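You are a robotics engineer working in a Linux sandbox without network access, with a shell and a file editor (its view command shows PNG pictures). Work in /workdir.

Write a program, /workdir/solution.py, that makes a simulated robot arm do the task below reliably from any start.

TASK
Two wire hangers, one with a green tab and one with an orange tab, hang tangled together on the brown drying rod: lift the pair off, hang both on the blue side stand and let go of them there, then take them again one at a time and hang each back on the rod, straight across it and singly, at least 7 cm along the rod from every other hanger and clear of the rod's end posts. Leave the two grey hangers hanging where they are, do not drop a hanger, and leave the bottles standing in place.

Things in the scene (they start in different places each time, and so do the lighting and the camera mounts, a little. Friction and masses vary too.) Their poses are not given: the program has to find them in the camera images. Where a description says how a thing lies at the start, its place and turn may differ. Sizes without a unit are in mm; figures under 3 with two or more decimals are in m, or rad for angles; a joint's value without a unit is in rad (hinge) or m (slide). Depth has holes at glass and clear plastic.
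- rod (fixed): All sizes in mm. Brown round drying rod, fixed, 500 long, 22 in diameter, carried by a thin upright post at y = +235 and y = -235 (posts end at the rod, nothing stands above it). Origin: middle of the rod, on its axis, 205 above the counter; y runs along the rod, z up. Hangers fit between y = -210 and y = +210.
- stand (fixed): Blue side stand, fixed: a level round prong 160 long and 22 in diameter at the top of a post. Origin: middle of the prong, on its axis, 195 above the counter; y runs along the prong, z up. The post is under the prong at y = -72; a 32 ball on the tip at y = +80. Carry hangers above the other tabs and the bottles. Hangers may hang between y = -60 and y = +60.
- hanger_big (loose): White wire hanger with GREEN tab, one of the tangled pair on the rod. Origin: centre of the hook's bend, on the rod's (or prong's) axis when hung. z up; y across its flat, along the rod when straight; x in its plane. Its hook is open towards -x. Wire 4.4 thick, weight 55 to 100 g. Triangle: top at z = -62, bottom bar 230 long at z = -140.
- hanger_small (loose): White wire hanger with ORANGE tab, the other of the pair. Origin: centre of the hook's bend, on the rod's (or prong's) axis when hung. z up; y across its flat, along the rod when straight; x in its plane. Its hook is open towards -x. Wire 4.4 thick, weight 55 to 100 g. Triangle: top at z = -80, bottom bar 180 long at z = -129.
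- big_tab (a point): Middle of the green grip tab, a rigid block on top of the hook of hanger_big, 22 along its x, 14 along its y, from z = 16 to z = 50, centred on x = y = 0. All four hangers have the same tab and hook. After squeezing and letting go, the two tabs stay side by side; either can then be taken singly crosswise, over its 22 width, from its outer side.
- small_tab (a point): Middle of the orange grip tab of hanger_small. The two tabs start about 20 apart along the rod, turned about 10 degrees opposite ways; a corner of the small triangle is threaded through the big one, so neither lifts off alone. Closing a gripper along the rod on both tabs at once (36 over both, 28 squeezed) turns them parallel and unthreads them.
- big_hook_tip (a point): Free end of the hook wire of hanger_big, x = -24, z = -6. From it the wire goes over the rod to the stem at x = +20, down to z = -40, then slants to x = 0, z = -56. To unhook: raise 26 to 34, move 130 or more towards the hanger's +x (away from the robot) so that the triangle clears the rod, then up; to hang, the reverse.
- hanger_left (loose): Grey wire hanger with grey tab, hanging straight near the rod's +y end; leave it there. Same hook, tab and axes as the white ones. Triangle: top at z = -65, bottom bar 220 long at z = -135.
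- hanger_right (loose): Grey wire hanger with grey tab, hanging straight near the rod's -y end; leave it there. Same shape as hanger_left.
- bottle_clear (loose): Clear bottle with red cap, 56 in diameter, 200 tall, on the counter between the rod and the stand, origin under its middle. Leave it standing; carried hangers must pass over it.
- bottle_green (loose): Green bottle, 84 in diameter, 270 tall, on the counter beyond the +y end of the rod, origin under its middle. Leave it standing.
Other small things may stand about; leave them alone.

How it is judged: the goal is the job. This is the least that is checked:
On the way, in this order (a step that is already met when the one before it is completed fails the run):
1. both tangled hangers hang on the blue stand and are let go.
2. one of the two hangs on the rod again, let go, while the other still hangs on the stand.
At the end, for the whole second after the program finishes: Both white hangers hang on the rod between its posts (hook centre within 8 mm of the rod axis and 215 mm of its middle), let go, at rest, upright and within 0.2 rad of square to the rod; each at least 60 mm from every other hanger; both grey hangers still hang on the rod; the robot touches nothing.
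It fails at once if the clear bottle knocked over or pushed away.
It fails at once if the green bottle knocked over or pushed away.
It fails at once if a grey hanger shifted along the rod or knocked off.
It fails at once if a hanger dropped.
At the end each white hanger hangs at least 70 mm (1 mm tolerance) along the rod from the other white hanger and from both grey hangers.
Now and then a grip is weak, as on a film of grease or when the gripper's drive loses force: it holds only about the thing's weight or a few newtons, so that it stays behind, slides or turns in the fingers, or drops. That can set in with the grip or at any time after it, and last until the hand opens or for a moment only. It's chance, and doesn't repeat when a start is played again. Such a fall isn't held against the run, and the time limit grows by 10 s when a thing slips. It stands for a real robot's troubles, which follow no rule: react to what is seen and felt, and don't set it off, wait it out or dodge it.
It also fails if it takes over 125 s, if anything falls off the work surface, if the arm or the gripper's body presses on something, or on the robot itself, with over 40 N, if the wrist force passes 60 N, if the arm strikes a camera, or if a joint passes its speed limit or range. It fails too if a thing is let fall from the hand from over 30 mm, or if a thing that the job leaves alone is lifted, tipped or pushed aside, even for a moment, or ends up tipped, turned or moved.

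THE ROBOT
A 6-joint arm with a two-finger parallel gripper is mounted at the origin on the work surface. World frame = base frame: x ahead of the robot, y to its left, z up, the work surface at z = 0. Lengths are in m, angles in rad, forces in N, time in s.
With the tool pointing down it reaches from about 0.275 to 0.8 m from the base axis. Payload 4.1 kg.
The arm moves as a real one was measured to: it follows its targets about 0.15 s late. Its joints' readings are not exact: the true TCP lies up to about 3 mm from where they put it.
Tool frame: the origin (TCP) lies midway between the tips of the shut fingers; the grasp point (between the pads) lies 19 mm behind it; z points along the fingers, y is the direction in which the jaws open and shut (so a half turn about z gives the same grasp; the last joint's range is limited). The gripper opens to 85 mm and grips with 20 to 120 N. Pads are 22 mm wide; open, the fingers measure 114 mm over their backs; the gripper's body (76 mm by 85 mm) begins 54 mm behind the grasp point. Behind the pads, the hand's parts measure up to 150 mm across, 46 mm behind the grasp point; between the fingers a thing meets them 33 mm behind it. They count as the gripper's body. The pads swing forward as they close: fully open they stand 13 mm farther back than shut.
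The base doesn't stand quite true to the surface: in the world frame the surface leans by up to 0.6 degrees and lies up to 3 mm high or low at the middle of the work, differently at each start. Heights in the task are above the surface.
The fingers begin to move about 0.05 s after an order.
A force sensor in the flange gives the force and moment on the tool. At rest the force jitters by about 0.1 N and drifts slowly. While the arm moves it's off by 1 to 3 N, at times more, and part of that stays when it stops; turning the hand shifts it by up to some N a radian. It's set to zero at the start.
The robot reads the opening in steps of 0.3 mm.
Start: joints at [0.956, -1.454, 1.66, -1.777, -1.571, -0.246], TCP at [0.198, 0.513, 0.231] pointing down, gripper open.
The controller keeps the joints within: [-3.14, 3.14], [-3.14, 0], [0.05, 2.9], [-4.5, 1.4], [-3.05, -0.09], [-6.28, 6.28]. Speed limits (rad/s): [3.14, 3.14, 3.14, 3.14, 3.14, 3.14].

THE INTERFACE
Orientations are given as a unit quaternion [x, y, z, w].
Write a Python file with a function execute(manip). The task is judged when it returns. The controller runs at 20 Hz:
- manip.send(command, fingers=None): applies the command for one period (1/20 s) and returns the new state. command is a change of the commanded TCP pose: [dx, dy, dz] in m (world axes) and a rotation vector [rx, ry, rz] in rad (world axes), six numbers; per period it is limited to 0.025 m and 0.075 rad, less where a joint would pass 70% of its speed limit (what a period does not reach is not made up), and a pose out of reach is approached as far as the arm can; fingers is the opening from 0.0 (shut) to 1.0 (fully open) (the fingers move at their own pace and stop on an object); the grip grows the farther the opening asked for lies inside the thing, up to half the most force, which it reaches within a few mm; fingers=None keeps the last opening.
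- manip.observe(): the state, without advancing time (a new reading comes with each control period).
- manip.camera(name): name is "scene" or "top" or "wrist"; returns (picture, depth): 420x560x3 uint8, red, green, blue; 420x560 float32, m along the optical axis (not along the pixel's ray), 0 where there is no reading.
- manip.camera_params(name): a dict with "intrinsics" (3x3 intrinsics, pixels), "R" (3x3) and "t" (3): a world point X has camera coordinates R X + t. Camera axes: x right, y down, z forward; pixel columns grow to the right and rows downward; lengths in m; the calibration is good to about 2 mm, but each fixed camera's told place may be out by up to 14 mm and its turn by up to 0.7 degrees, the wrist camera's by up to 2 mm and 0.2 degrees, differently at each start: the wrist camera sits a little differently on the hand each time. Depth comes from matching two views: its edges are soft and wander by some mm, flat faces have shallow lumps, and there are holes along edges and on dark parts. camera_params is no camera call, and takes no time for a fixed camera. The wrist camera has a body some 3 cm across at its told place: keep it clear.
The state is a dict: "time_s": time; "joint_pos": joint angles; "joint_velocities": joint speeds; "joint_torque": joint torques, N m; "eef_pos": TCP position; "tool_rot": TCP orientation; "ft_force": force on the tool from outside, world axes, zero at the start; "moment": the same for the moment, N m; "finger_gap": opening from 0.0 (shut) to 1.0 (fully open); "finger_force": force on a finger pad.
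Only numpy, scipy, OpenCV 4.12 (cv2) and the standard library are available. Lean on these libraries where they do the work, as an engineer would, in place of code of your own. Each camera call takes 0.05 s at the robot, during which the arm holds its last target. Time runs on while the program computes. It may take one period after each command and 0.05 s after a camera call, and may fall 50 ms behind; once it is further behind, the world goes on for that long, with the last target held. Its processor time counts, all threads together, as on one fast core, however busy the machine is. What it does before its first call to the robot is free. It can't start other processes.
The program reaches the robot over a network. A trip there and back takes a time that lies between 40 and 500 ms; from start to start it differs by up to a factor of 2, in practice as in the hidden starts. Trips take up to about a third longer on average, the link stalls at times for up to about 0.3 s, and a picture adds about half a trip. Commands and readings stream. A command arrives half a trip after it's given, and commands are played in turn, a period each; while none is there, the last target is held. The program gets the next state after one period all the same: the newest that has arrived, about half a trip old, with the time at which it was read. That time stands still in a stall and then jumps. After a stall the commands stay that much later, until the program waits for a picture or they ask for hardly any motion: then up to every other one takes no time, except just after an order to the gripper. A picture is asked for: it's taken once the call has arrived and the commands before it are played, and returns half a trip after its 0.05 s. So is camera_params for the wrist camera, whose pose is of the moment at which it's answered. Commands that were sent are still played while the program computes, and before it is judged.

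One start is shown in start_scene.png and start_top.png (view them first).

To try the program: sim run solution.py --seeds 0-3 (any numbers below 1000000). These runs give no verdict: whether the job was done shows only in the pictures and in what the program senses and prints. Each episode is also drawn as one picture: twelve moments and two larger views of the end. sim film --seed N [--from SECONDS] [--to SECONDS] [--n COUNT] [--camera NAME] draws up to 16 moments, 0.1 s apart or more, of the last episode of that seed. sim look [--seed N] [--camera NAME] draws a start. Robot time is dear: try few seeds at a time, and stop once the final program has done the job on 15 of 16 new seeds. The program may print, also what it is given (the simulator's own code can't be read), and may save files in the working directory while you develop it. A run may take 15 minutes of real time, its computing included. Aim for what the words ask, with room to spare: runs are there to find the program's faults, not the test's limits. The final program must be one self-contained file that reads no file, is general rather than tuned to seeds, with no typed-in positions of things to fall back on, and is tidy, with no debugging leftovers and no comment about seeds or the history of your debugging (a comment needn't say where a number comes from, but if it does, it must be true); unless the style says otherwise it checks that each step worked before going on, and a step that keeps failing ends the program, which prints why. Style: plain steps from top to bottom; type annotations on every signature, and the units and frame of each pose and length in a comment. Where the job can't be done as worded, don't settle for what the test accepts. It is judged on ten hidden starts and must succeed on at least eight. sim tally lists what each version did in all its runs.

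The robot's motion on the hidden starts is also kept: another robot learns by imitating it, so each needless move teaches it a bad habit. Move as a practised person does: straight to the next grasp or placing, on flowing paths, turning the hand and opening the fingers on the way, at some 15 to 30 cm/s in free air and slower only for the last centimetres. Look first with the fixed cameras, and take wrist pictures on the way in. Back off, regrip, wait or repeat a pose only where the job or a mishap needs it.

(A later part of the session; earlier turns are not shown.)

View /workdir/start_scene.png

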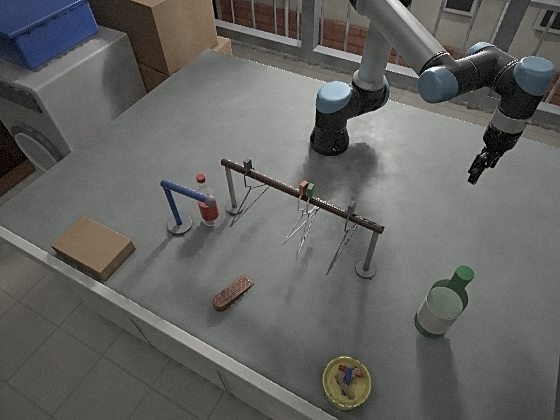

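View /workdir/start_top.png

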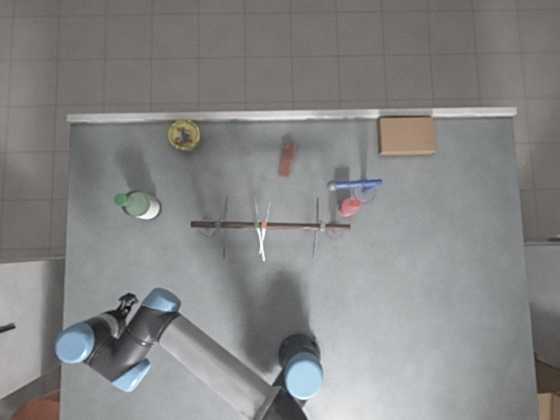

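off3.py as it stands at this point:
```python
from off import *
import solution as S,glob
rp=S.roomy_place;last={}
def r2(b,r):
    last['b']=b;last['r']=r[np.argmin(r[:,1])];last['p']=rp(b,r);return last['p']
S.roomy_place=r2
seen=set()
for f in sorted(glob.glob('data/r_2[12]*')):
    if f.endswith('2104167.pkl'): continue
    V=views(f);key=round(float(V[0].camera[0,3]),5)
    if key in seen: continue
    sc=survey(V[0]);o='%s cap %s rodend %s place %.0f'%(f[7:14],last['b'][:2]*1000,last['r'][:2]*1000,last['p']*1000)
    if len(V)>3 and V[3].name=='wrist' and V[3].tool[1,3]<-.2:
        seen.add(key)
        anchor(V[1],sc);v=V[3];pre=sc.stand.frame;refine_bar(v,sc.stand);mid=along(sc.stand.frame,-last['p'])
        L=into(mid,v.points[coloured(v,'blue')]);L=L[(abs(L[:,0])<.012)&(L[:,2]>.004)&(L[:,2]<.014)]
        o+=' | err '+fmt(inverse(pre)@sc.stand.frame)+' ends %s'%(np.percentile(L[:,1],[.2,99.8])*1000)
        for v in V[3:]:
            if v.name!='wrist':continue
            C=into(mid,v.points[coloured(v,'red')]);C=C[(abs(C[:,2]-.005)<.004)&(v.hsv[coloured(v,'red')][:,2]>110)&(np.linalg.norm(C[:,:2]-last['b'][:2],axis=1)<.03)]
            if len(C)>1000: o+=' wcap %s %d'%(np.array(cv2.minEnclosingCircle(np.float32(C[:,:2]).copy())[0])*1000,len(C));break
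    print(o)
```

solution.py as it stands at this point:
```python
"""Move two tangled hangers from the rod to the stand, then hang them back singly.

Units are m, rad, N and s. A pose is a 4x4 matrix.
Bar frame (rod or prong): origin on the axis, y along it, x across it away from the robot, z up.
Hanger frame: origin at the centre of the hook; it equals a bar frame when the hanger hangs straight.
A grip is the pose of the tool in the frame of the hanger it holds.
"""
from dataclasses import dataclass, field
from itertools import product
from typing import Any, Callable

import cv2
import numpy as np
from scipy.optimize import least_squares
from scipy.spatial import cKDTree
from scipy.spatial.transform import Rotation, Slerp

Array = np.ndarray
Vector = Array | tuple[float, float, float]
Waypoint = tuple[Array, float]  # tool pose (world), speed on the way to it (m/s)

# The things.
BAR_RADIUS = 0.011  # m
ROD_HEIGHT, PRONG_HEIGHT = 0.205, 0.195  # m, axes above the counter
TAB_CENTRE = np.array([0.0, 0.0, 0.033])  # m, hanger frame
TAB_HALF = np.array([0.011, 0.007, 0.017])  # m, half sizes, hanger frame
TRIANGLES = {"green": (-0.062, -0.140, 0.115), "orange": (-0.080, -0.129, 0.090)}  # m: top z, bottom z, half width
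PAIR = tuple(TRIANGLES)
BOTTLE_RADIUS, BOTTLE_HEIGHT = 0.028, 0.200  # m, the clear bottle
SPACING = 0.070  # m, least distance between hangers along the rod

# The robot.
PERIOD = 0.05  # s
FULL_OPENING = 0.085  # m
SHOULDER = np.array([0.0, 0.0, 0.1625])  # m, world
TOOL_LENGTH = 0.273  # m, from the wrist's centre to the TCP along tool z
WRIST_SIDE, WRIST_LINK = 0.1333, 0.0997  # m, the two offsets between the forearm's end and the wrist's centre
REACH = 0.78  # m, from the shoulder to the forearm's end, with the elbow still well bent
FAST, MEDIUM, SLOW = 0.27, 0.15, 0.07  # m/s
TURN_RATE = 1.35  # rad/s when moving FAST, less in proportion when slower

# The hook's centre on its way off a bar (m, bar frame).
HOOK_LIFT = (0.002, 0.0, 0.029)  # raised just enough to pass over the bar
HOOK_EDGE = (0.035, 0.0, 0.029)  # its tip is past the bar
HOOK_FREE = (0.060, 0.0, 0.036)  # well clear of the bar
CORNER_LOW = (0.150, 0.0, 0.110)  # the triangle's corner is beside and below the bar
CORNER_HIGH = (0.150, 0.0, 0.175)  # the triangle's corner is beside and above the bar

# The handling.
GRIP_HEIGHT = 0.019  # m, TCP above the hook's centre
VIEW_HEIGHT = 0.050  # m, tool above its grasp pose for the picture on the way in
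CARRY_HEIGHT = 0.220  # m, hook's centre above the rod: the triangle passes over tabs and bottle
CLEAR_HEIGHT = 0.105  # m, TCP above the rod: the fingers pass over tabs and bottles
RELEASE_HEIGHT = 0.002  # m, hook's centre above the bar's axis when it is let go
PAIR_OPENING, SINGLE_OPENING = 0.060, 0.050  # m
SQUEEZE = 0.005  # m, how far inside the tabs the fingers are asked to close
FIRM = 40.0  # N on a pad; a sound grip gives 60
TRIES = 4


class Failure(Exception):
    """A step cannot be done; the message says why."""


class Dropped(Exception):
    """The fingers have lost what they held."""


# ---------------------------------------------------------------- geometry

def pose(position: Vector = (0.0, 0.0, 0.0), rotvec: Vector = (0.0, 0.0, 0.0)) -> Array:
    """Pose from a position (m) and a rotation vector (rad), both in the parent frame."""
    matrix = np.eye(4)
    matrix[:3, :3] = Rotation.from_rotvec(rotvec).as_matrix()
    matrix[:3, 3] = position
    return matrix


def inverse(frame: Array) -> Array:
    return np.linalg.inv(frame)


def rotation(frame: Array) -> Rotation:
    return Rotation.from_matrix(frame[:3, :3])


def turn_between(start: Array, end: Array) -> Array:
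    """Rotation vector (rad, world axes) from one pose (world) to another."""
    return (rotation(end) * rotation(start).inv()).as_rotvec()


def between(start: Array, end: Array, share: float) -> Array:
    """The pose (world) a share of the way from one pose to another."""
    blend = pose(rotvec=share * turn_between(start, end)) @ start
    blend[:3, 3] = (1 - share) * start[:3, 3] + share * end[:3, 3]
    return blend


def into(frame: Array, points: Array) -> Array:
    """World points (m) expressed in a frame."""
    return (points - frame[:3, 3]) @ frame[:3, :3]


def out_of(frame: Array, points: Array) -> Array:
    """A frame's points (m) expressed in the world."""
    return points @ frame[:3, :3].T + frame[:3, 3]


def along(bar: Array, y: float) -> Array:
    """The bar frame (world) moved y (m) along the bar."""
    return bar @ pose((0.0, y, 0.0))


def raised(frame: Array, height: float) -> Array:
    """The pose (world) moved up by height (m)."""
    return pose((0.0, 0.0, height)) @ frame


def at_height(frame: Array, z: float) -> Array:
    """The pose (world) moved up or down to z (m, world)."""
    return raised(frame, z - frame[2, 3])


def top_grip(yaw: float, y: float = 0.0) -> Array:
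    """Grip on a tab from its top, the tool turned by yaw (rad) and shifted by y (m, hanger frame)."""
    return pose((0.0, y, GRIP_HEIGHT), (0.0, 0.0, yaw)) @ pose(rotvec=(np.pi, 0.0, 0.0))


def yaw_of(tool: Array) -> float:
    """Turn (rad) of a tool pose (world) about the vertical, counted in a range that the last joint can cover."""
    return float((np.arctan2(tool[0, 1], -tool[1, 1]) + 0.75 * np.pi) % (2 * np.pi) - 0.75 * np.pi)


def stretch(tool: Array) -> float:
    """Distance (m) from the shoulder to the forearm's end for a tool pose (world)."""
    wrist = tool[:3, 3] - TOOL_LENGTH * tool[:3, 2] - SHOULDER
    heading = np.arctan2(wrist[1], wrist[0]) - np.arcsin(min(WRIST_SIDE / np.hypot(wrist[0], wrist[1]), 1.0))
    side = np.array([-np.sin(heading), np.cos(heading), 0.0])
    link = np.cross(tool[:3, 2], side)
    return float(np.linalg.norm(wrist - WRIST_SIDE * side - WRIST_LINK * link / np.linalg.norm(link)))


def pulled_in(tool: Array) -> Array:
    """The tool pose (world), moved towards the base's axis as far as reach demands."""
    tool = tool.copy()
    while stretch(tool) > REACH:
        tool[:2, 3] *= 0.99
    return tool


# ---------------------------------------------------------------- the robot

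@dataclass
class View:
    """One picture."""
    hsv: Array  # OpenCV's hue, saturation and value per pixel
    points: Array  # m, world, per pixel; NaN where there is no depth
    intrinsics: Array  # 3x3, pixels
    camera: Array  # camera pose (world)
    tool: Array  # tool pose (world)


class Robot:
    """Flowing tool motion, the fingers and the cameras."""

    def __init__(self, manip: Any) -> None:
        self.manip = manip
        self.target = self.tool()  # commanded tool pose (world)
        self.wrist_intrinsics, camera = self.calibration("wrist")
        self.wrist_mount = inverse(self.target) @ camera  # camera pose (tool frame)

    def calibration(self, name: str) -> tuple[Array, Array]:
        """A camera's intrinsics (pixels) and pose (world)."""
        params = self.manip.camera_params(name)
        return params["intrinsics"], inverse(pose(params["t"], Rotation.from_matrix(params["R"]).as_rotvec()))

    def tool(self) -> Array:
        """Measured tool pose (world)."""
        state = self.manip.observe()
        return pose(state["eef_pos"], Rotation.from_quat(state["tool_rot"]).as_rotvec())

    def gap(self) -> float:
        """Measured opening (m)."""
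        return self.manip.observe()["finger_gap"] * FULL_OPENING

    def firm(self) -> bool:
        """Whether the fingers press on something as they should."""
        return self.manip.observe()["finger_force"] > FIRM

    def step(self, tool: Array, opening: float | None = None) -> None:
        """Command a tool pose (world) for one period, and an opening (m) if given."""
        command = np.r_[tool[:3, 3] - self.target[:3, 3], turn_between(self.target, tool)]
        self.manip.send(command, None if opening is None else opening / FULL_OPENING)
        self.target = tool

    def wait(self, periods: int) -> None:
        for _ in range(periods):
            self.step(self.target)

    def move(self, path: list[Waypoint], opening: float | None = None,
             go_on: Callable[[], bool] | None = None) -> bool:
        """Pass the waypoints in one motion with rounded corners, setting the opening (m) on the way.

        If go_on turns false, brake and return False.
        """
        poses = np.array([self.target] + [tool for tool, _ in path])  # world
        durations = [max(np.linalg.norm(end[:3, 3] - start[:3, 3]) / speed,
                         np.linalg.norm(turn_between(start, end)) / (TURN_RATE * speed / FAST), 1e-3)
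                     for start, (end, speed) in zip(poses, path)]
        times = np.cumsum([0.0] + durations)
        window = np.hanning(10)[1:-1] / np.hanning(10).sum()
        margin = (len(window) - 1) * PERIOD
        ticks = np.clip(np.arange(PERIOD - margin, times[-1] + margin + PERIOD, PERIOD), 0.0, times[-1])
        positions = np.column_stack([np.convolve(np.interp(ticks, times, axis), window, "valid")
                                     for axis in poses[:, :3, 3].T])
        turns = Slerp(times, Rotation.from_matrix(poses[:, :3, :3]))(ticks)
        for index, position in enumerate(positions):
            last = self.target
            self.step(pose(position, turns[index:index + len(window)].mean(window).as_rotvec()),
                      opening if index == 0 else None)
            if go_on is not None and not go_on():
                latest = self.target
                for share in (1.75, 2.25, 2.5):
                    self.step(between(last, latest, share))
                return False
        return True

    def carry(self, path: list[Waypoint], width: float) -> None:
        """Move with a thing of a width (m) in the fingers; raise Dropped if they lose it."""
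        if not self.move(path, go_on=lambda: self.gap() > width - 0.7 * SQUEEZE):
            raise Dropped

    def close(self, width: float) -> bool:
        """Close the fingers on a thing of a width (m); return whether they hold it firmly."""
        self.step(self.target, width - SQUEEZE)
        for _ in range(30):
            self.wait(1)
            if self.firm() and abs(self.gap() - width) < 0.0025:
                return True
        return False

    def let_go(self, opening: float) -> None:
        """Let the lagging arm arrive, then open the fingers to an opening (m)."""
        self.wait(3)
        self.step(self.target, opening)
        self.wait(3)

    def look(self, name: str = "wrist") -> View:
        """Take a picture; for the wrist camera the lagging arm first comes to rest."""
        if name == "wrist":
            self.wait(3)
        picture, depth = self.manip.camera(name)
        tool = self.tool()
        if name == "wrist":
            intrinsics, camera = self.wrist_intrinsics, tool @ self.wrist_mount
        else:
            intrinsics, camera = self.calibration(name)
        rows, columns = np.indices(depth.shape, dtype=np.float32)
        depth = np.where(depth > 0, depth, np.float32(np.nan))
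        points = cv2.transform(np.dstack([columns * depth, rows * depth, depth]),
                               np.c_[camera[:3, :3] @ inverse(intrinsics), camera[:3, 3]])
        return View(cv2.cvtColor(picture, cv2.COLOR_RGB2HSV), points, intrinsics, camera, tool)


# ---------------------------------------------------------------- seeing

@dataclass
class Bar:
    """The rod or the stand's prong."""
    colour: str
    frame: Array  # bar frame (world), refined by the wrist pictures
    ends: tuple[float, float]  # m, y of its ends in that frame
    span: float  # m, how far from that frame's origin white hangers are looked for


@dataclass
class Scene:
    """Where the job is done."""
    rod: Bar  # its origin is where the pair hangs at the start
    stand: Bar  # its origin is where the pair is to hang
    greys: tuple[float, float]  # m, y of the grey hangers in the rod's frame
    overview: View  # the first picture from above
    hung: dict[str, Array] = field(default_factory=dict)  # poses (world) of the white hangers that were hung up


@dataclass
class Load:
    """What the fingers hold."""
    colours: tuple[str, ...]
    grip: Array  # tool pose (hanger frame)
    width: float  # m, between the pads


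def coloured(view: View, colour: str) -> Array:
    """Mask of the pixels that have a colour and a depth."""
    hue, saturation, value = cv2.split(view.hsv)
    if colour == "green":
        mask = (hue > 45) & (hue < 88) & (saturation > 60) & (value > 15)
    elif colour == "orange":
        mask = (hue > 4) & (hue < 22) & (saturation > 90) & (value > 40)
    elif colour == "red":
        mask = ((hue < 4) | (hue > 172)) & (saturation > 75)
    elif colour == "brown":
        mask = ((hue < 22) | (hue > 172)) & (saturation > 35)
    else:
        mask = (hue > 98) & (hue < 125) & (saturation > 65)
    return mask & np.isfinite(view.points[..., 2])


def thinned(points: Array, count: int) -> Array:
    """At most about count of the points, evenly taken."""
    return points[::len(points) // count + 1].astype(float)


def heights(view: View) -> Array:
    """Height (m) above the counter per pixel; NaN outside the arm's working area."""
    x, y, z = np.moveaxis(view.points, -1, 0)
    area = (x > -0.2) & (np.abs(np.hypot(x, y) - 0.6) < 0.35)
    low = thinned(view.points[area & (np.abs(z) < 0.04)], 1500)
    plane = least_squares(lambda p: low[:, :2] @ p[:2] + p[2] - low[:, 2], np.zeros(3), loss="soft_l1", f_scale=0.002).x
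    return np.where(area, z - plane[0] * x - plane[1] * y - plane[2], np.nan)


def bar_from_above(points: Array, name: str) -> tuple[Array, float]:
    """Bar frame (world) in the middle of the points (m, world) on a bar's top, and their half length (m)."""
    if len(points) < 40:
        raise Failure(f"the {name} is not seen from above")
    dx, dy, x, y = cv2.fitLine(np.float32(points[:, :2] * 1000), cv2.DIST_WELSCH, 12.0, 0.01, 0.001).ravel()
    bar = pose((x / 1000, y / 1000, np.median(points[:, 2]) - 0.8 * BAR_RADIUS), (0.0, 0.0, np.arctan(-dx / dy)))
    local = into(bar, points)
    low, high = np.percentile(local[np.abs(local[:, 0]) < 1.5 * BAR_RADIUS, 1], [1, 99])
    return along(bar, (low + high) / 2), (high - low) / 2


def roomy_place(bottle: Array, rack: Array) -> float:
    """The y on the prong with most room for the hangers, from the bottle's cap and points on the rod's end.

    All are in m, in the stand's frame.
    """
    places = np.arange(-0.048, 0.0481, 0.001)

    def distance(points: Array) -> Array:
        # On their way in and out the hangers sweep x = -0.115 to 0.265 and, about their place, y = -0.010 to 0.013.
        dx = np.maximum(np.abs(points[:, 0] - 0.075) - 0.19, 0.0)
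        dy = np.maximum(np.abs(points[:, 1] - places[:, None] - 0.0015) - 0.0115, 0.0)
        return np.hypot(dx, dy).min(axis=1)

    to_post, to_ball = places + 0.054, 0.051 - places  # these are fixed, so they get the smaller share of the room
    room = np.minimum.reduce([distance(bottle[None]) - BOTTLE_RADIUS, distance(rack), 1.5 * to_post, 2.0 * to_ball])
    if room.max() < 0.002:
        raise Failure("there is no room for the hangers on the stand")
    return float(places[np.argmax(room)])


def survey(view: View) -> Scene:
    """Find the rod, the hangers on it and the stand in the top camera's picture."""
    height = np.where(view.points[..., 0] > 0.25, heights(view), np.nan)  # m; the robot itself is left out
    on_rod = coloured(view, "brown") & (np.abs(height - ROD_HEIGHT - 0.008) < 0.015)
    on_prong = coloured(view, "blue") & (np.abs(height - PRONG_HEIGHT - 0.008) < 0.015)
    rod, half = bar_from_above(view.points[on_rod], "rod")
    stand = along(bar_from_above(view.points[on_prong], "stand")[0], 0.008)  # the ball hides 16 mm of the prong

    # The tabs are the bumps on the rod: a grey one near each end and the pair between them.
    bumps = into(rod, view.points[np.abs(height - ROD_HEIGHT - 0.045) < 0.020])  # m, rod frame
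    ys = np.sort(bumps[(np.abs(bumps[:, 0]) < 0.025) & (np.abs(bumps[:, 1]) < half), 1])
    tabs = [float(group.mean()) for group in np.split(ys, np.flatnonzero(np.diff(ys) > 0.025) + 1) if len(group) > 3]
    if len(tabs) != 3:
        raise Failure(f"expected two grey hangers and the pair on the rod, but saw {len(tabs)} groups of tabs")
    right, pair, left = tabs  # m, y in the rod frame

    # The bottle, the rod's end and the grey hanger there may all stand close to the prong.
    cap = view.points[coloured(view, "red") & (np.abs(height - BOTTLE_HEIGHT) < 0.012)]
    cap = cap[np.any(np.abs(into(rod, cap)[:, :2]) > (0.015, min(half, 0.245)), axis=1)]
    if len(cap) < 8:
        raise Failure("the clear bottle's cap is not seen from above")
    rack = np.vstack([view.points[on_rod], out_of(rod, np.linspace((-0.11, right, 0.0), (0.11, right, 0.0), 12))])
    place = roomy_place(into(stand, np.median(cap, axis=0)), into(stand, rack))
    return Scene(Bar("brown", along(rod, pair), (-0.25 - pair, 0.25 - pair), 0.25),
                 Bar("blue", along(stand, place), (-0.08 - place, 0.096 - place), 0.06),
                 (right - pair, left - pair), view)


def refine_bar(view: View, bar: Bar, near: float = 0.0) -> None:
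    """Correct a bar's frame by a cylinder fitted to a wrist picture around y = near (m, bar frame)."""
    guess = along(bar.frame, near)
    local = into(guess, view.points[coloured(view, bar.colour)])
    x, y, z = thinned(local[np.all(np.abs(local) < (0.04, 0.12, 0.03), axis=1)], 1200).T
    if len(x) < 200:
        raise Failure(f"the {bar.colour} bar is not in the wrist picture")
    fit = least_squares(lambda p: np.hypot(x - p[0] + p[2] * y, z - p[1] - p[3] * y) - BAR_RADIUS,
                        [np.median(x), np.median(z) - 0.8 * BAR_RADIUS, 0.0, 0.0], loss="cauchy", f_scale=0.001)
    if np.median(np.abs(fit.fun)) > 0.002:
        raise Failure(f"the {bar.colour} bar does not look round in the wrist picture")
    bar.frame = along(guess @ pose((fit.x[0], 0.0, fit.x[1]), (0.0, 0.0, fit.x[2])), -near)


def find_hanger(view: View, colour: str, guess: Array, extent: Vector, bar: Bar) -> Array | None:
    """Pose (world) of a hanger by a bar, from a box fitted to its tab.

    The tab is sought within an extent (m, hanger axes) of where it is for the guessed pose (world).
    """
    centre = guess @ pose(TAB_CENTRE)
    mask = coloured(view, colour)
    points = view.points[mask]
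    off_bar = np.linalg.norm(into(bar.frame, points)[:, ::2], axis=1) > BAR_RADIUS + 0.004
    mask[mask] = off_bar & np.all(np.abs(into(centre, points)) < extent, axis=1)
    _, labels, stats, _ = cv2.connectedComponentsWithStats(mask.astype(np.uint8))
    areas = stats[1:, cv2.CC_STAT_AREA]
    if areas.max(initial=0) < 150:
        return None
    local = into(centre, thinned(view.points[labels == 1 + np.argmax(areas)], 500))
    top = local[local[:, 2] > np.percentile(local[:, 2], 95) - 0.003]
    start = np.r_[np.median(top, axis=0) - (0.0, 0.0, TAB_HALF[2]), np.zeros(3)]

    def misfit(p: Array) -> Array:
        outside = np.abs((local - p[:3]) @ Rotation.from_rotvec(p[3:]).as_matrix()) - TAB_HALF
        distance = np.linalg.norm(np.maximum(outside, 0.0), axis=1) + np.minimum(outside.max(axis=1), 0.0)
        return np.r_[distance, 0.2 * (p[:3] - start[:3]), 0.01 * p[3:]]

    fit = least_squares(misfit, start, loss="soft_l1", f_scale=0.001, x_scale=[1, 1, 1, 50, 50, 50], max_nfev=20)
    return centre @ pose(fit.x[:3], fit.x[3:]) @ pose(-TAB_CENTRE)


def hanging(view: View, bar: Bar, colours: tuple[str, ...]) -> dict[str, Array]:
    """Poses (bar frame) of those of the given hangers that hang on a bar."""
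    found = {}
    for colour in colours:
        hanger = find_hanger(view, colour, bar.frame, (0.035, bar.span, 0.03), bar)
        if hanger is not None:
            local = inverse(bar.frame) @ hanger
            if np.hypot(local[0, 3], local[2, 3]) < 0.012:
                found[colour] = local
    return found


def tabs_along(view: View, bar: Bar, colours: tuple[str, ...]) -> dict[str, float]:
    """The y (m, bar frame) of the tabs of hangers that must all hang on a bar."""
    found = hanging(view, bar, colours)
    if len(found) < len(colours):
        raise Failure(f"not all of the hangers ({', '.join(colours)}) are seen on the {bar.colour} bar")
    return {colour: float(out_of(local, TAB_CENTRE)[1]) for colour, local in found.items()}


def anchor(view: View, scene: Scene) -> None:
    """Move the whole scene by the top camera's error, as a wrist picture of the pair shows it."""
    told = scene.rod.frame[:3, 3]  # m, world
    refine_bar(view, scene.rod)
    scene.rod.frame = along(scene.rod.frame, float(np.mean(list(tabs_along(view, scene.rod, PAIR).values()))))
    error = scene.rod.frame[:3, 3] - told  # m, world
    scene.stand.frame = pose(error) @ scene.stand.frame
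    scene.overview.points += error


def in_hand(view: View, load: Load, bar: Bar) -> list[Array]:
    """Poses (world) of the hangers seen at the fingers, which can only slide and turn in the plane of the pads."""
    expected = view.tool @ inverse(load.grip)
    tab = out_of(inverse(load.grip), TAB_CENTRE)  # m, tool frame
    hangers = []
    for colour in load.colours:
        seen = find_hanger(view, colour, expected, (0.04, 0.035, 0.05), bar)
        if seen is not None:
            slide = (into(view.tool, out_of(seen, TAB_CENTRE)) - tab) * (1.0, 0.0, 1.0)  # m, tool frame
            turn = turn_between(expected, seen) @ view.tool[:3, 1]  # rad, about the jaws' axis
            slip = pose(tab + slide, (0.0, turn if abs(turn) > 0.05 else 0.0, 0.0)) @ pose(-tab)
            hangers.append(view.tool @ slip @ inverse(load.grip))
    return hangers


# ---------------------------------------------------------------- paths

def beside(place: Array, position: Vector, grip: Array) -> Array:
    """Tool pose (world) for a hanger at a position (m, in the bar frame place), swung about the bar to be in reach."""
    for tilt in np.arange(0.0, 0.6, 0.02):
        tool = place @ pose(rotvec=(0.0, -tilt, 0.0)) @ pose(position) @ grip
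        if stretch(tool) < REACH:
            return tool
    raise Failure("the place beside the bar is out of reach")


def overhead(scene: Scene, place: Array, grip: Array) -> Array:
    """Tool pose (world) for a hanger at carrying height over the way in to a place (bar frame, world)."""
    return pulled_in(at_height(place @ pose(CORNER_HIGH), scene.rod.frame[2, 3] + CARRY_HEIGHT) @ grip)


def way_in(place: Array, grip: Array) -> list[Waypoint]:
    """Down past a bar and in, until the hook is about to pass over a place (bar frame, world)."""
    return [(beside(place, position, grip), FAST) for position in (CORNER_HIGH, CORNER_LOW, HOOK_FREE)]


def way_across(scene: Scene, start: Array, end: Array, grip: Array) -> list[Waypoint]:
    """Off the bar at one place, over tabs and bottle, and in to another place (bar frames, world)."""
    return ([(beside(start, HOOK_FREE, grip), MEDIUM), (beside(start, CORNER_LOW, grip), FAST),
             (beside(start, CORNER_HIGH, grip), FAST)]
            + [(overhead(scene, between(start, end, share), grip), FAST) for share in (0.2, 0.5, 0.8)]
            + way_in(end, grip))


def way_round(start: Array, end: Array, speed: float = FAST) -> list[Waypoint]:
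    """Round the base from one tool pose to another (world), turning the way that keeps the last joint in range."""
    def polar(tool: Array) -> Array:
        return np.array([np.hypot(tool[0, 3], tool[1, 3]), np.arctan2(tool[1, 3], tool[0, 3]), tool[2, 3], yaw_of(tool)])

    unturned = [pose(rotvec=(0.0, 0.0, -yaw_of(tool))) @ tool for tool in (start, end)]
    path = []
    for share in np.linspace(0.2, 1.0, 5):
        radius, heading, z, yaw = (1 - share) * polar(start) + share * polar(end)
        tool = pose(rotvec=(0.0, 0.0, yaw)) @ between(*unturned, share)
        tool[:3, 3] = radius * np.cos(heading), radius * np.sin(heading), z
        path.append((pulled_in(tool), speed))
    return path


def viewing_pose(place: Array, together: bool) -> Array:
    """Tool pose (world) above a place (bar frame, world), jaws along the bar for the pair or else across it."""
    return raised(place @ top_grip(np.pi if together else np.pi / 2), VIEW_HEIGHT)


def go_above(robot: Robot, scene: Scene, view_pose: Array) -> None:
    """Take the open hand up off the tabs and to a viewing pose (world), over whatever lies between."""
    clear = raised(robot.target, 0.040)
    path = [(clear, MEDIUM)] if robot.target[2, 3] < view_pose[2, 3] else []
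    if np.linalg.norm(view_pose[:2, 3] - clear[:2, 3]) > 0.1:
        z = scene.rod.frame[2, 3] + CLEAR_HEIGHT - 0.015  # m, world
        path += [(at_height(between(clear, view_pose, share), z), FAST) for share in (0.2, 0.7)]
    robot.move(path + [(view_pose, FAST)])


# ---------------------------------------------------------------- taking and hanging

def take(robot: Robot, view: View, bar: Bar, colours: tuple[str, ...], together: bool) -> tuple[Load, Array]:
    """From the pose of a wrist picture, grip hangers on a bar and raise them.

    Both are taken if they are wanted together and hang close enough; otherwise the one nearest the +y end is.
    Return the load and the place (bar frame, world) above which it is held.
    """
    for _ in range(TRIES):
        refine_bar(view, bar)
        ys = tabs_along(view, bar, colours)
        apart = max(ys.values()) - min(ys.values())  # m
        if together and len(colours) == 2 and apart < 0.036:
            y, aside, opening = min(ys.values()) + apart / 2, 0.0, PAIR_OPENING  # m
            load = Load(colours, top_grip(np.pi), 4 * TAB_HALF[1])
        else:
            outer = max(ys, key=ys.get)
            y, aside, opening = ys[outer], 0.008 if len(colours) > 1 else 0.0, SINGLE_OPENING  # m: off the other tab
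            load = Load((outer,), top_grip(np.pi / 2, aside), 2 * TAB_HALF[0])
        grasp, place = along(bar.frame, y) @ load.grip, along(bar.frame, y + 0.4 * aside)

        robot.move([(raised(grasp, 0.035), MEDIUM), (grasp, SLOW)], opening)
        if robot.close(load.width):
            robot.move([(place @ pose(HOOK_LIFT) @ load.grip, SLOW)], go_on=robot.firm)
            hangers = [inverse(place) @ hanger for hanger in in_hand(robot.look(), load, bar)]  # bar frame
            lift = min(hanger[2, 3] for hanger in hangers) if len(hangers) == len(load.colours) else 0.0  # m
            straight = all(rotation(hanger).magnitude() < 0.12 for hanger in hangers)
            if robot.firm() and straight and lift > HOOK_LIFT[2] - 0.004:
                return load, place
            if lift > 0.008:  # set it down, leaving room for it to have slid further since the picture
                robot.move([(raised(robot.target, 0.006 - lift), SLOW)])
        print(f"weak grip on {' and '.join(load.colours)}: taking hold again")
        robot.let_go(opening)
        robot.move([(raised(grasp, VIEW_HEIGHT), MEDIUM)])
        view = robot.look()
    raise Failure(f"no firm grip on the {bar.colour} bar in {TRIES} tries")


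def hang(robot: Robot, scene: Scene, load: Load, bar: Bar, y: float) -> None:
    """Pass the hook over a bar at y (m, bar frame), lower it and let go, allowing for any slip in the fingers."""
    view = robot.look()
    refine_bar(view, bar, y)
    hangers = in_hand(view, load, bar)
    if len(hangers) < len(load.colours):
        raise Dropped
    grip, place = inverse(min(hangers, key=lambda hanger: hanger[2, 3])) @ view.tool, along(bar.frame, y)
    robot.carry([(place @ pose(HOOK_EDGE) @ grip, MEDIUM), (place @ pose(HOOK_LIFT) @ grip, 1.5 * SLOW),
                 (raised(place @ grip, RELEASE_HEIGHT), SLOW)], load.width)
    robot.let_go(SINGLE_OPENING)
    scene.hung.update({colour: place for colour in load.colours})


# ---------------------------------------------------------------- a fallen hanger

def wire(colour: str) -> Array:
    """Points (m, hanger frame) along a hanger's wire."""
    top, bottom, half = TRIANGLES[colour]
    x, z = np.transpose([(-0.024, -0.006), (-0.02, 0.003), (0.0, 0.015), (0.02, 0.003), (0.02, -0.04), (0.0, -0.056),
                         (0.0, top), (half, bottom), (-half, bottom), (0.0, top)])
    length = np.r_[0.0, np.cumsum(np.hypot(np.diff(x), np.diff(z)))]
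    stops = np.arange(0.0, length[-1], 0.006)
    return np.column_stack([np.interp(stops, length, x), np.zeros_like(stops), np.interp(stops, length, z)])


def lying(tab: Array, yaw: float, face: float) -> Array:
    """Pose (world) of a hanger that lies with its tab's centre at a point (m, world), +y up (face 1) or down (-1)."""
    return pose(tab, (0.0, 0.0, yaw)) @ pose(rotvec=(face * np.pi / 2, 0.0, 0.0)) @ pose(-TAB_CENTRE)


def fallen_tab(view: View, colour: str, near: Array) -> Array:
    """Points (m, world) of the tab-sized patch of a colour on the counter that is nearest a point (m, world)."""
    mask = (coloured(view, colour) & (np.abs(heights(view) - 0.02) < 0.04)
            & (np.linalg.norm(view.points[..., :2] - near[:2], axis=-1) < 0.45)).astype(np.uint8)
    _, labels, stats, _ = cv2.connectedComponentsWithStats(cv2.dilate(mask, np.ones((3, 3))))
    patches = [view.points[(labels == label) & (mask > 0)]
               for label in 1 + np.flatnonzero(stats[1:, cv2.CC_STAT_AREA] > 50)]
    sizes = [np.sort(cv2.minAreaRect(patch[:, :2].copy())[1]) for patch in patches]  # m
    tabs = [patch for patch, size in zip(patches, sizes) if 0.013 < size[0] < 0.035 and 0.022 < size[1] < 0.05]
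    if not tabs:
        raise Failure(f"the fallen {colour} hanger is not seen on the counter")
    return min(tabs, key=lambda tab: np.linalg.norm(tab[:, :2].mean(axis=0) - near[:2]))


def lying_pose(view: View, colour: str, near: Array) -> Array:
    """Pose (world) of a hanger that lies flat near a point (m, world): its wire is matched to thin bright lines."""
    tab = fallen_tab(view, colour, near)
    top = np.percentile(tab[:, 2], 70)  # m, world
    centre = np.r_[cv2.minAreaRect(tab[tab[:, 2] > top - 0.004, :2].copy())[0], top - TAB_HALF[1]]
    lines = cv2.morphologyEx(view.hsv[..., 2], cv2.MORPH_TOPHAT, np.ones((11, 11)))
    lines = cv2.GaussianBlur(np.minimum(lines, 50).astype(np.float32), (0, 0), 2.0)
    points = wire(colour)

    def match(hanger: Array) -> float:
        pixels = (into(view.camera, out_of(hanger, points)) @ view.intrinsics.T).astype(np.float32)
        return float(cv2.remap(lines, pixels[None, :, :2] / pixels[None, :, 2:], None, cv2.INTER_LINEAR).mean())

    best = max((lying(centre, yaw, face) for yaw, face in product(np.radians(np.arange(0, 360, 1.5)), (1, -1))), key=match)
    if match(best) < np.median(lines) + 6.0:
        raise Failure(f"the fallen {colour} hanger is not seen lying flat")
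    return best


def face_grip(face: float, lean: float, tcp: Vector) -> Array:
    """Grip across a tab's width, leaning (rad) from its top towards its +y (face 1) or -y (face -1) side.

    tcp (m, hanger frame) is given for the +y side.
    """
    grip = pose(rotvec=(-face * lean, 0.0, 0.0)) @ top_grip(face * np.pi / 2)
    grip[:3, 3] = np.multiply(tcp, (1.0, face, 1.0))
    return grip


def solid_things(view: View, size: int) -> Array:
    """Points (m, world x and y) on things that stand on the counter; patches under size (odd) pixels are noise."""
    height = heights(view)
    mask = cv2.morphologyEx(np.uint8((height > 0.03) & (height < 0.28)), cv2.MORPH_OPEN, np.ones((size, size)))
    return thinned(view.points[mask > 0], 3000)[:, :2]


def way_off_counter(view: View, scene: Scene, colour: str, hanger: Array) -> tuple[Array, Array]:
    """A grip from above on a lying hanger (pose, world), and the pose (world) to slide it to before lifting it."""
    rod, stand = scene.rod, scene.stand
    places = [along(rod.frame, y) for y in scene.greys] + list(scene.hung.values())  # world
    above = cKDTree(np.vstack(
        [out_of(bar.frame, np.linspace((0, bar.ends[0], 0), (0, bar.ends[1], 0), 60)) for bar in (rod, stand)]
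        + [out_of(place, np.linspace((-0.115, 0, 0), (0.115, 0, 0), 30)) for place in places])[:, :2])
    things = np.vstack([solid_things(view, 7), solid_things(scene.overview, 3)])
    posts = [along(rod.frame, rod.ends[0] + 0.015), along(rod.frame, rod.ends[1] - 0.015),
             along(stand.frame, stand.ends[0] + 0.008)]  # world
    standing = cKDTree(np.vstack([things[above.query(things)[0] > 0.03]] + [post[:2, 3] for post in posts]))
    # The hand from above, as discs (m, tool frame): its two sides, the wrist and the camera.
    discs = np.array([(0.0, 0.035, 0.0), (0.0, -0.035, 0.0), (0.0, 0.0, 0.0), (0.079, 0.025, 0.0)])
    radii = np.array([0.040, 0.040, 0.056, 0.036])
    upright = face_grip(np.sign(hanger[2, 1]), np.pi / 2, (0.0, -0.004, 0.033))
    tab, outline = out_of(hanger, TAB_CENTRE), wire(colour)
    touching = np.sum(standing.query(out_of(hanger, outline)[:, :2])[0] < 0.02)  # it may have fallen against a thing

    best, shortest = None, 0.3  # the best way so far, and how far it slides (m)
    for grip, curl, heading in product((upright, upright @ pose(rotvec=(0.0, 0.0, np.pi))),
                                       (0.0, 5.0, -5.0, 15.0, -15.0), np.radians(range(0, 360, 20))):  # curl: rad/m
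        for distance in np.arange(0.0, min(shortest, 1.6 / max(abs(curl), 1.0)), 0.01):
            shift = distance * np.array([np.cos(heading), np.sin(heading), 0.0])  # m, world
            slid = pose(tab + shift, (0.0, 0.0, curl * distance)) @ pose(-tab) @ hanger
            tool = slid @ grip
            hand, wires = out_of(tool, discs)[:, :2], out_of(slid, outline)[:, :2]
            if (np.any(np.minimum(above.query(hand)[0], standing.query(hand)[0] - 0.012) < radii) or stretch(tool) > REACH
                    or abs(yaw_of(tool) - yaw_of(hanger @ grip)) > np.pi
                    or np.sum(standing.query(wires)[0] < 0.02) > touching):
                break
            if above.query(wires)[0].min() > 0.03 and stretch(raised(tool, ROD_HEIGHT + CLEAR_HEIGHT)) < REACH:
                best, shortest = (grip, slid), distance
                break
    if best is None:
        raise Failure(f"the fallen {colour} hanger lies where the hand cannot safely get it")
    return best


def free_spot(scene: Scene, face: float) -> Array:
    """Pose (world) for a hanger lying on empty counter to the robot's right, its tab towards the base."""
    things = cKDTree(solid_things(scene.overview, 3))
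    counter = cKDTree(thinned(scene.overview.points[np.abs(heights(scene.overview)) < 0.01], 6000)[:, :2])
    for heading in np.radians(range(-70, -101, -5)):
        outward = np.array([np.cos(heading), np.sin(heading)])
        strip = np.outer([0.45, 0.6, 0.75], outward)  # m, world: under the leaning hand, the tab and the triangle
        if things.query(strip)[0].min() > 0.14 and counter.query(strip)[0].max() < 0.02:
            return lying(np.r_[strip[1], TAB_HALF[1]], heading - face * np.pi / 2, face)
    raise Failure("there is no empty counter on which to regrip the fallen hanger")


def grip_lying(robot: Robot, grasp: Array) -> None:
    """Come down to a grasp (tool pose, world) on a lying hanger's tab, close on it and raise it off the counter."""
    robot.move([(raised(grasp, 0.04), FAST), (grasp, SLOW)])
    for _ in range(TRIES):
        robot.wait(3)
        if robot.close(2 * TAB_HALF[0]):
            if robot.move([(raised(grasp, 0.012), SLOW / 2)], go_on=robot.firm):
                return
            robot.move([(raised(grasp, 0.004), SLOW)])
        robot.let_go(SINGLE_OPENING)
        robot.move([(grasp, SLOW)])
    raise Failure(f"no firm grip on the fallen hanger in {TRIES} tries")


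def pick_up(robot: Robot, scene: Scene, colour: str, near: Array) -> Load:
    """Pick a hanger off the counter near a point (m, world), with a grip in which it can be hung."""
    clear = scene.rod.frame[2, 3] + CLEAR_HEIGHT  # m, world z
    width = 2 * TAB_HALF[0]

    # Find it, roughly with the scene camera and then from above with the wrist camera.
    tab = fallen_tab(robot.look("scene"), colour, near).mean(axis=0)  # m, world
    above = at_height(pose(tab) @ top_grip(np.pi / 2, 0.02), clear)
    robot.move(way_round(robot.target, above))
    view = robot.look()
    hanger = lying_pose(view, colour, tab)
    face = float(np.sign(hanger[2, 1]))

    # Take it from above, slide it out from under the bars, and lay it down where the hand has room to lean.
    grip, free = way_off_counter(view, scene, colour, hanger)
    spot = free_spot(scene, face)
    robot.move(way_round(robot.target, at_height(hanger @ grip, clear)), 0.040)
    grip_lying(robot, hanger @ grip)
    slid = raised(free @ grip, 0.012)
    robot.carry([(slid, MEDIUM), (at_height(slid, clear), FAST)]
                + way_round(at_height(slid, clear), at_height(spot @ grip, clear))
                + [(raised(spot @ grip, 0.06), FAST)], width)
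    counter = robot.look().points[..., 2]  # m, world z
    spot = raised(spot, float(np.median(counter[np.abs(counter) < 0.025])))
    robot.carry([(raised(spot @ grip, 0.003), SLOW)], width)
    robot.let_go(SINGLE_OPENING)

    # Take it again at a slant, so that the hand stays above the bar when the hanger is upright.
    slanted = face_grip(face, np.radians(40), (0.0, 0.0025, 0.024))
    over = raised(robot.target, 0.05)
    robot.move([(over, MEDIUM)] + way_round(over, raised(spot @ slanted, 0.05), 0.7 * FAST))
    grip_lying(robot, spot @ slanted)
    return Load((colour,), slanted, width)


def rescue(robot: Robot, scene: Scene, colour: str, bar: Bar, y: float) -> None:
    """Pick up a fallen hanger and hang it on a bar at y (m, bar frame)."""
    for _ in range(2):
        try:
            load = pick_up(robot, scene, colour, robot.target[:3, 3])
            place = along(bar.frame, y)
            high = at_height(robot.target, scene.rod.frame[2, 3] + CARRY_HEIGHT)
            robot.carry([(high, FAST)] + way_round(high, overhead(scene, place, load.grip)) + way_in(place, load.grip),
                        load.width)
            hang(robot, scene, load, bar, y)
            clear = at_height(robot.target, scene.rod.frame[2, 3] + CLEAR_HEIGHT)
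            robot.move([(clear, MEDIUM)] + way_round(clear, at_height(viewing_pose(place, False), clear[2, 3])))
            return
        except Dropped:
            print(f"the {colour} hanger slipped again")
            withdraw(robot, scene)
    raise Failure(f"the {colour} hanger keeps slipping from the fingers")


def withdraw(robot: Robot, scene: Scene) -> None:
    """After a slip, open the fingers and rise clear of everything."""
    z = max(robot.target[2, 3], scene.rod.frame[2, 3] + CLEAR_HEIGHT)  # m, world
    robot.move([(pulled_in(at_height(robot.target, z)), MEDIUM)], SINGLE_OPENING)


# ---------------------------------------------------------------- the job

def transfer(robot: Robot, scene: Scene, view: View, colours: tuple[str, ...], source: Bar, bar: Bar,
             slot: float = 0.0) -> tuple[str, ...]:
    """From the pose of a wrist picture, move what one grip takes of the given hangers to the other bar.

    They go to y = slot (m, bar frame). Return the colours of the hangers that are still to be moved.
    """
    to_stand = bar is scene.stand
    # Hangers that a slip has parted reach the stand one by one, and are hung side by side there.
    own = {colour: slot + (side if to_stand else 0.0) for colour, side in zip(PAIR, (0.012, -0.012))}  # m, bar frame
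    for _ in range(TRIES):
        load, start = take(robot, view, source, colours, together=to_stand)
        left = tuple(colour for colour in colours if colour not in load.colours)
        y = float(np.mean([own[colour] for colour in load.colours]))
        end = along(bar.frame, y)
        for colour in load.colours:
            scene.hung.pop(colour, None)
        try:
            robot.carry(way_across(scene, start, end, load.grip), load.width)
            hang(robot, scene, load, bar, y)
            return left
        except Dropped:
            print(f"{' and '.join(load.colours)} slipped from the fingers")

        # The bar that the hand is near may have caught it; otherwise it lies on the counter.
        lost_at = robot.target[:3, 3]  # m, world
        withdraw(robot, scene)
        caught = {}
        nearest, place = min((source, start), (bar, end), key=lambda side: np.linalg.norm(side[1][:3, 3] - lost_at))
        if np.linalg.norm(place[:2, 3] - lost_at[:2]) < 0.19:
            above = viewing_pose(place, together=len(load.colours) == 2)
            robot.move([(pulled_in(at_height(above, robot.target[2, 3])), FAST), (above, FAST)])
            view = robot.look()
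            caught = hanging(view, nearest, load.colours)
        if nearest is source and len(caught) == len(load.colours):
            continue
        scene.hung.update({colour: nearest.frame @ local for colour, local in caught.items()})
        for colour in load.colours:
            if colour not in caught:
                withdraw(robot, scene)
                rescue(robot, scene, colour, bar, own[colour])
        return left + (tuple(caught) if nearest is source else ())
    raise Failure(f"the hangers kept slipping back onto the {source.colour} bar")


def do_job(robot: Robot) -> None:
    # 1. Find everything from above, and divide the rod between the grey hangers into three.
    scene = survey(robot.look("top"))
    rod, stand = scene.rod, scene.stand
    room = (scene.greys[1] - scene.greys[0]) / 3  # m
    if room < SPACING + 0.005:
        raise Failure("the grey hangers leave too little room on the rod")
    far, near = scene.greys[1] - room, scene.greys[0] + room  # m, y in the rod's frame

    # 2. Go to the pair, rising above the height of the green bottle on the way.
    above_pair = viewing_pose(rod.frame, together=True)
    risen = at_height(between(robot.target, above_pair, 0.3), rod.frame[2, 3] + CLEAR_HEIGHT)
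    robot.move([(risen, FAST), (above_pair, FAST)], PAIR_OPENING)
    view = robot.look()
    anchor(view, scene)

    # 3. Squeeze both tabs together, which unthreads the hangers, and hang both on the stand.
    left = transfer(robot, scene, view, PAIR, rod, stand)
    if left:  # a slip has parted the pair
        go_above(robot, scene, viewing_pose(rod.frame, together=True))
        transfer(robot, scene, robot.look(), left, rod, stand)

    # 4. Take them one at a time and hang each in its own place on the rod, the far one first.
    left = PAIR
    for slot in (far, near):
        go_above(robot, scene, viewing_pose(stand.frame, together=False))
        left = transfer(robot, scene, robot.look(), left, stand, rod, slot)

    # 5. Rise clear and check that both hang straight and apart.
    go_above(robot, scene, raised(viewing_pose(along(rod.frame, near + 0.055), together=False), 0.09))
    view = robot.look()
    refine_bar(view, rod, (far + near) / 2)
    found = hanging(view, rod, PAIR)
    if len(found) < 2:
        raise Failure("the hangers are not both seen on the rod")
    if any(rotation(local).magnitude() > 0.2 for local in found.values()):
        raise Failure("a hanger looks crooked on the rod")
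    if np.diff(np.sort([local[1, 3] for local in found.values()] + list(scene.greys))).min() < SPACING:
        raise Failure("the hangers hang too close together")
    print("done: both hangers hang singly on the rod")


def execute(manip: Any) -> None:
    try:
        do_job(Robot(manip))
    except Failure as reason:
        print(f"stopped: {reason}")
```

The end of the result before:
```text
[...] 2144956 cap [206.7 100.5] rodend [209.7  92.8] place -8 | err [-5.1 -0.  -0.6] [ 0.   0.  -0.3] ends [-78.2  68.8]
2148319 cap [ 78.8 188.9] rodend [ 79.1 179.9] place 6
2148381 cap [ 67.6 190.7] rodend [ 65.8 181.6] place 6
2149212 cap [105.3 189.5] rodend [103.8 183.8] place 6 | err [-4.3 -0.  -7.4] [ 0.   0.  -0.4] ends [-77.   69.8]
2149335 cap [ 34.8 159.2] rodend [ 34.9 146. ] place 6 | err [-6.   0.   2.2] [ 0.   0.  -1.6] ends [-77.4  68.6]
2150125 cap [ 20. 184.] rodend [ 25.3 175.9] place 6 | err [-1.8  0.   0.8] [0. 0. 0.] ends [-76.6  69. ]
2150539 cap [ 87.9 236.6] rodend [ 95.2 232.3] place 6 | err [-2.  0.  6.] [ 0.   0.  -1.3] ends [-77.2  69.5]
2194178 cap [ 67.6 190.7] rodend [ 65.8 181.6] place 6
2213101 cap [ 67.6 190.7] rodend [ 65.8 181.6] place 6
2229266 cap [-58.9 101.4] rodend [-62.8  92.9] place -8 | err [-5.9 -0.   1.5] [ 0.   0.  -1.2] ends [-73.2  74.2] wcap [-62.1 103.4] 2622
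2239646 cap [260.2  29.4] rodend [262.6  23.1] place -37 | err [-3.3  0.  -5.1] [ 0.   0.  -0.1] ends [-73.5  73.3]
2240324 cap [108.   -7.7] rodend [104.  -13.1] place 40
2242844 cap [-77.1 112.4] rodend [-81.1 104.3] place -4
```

```bash
cd /workdir; python3 - <<'E'
s=open('solution.py').read()
def rep(a,b):
    global s
    assert s.count(a)==1,a
    s=s.replace(a,b)
def cut(a,b,new):
    global s
    i=s.index(a);j=s.index(b,i);s=s[:i]+new+s[j:]
rep('''def bar_from_above(points: Array, name: str) -> tuple[Array, float]:
    """Bar frame (world) in the middle of the points (m, world) on a bar's top, and their half length (m)."""''','''def bar_from_above(points: Array, length: float, name: str) -> Array:
    """Bar frame (world) in the middle of a bar of a length (m), from points (m, world) that are mostly on its top."""''')
cut("    low, high = np.percentile(local","def roomy_place",'''    ys = np.sort(local[np.abs(local[:, 0]) < 1.5 * BAR_RADIUS, 1])
    stops = np.searchsorted(ys, ys + length + 0.01)
    first = np.argmax(stops - np.arange(len(ys)))  # the stretch of that length with most points
    return along(bar, float(np.percentile(ys[first:stops[first]], [1, 99]).mean()))


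''')
cut("    on_rod = coloured","    # The tabs are",'''    reddish = coloured(view, "brown") & (np.abs(height - ROD_HEIGHT - 0.005) < 0.018)  # the rod and the bottle's cap
    on_prong = coloured(view, "blue") & (np.abs(height - PRONG_HEIGHT - 0.008) < 0.015)
    rod = bar_from_above(view.points[reddish & ~coloured(view, "red")], 0.5, "rod")
    stand = along(bar_from_above(view.points[on_prong], 0.16, "stand"), 0.009)  # the ball hides the prong's tip

''')
rep("< half), 1])","< 0.24), 1])")
cut('    cap = view.points[coloured','    return Scene(','''    points = view.points[reddish]
    on_rod = np.all(np.abs(into(rod, points)[:, :2]) < (0.02, 0.255), axis=1)
    if np.sum(~on_rod) < 12:
        raise Failure("the clear bottle's cap is not seen from above")
    cap = np.median(points[~on_rod], axis=0)  # m, world
    cap += 0.01 * (cap - view.camera[:3, 3])  # the side that the camera sees draws the patch's middle towards it
    rack = np.vstack([points[on_rod], out_of(rod, np.linspace((-0.11, right, 0.0), (0.11, right, 0.0), 12))])
    place = roomy_place(into(stand, cap), into(stand, rack))
''')
rep("BOTTLE_RADIUS, BOTTLE_HEIGHT = 0.028, 0.200  #","BOTTLE_RADIUS = 0.028  #")
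open('solution.py','w').write(s)
E
sed -i 's/    if np.sum(~on_rod) < 12:/    print("capn",np.sum(~on_rod),np.std(points[~on_rod],0)*1000,end=" ")\n&/' solution.py; OMP_NUM_THREADS=1 python3 off3.py; sed -i '/"capn"/d' solution.py
```

```text
capn 36 [5.4 5.6 2.8] 2129037 cap [-118.8  -59.2] rodend [-59.3  87.6] place 27 | err [-3.2  0.   4.1] [0.  0.  0.7] ends [-81.5  65.6]
capn 37 [5.8 5.3 2.5] 2129324 cap [ 66.1 177.4] rodend [-79.7 192.8] place 6 | err [1.  0.  0.8] [0.  0.  0.6] ends [-80.6  66.8]
capn 29 [5.2 4.9 2.5] 2129987 cap [136.9 154.3] rodend [ 26.3 204.4] place 6 | err [-1.2  0.  -0.1] [ 0.   0.  -1.3] ends [-84.8  61.6] wcap [132.2 150.1] 1342
capn 37 [5.9 5.1 2.4] 2129992 cap [-94.4  92.4] rodend [70.9 42.6] place -20 | err [-3.8 -0.  -2.5] [0.  0.  0.8] ends [-80.4  65.8]
capn 35 [5.1 5.7 1.9] 2141244 cap [-86.7 122.1] rodend [ 36.2 127.6] place 0 | err [-1.   0.  -0.1] [ 0.   0.  -1.5] ends [-85.2  61.7]
capn 36 [5.  5.7 2.5] 2141425 cap [113.7 266.2] rodend [-45.  406.8] place 6 | err [-7.7 -0.  -2. ] [0.  0.  0.7] ends [-82.3  64.6]
capn 34 [5.  5.4 2.8] 2141801 cap [74.2 54.6] rodend [142.1  95.2] place -27 | err [-0.6  0.   0.2] [ 0.   0.  -0.2] ends [-78.6  68. ] wcap [73.2 53.2] 2251
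capn 31 [4.1 9.2 2.6] 2141904 cap [  5.3 111.6] rodend [ 55.9 246.2] place -4 | err [-11.8   0.   -6.5] [0.  0.  0.6] ends [-78.1  68.8] wcap [  9.9 108.9] 2838
capn 33 [5.4 5.5 2.4] 2144652 cap [62.6 58. ] rodend [ 82.9 104.5] place -25 | err [-0.4  0.  -1.2] [0. 0. 1.] ends [-77.2  69.6] wcap [64.2 58.3] 2149
capn 38 [6.5 5.2 2.5] 2144713 cap [-78.3 215.2] rodend [-51.3 265.7] place 6 | err [ 0.2 -0.   7.8] [ 0.  0. -0.] ends [-78.3  67.8]
capn 34 [5.9 5.1 3. ] 2144940 cap [ 48.8 160.2] rodend [ 45.1 290.6] place 6 | err [-2.4 -0.   3. ] [ 0.   0.  -1.1] ends [-79.2  68.5]
capn 29 [5.3 4.4 2.6] 2144956 cap [209.   97.5] rodend [133.1 164. ] place -10 | err [-5.3  0.  -0.7] [ 0.   0.  -0.3] ends [-79.1  67.8]
capn 46 [6.5 5.9 2.6] 2148319 cap [ 79.4 186. ] rodend [178.1 324. ] place 6
capn 38 [5.3 5.8 2.3] 2148381 cap [ 67.8 187.2] rodend [152.1 186.9] place 6
capn 37 [5.2 5.9 2.1] 2149212 cap [106.1 185.5] rodend [161.4 309.7] place 6 | err [-4.3  0.  -7.7] [ 0.   0.  -0.4] ends [-78.   68.8]
capn 43 [5.4 6.6 3.4] 2149335 cap [ 35.8 155.3] rodend [ 78.1 273.7] place 6 | err [-5.9  0.   2.3] [ 0.   0.  -1.6] ends [-78.4  67.6]
capn 29 [5.1 4.8 2.6] 2150125 cap [ 21.4 180.9] rodend [ 12.5 260.8] place 6 | err [-1.6  0.   0.8] [0. 0. 0.] ends [-77.5  68. ]
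capn 36 [6.2 5.  2.4] 2150539 cap [ 89.6 235. ] rodend [-10.9 363.9] place 6 | err [-2. -0.  6.] [ 0.   0.  -1.3] ends [-78.2  68.5]
capn 38 [5.3 5.8 2.3] 2194178 cap [ 67.8 187.2] rodend [152.1 186.9] place 6
capn 38 [5.3 5.8 2.3] 2213101 cap [ 67.8 187.2] rodend [152.1 186.9] place 6
capn 38 [5.9 5.4 2.9] 2229266 cap [-58.6  98.2] rodend [ -3.2 210.8] place -9 | err [-5.8  0.   1.8] [ 0.   0.  -1.2] ends [-74.3  73.1] wcap [-62.1 102.3] 2623
capn 30 [5.6 4.7 2.5] 2239646 cap [262.3  25.3] rodend [142.6  69.9] place -39 | err [-3.2  0.  -5.1] [ 0.   0.  -0.1] ends [-74.5  72.3]
capn 30 [5.7 4.8 2.3] 2240324 cap [109.  -11.5] rodend [73.4 59.5] place 37
capn 35 [5.4 5.  2.6] 2242844 cap [-76.6 109.1] rodend [-67.4 186.8] place -5
```

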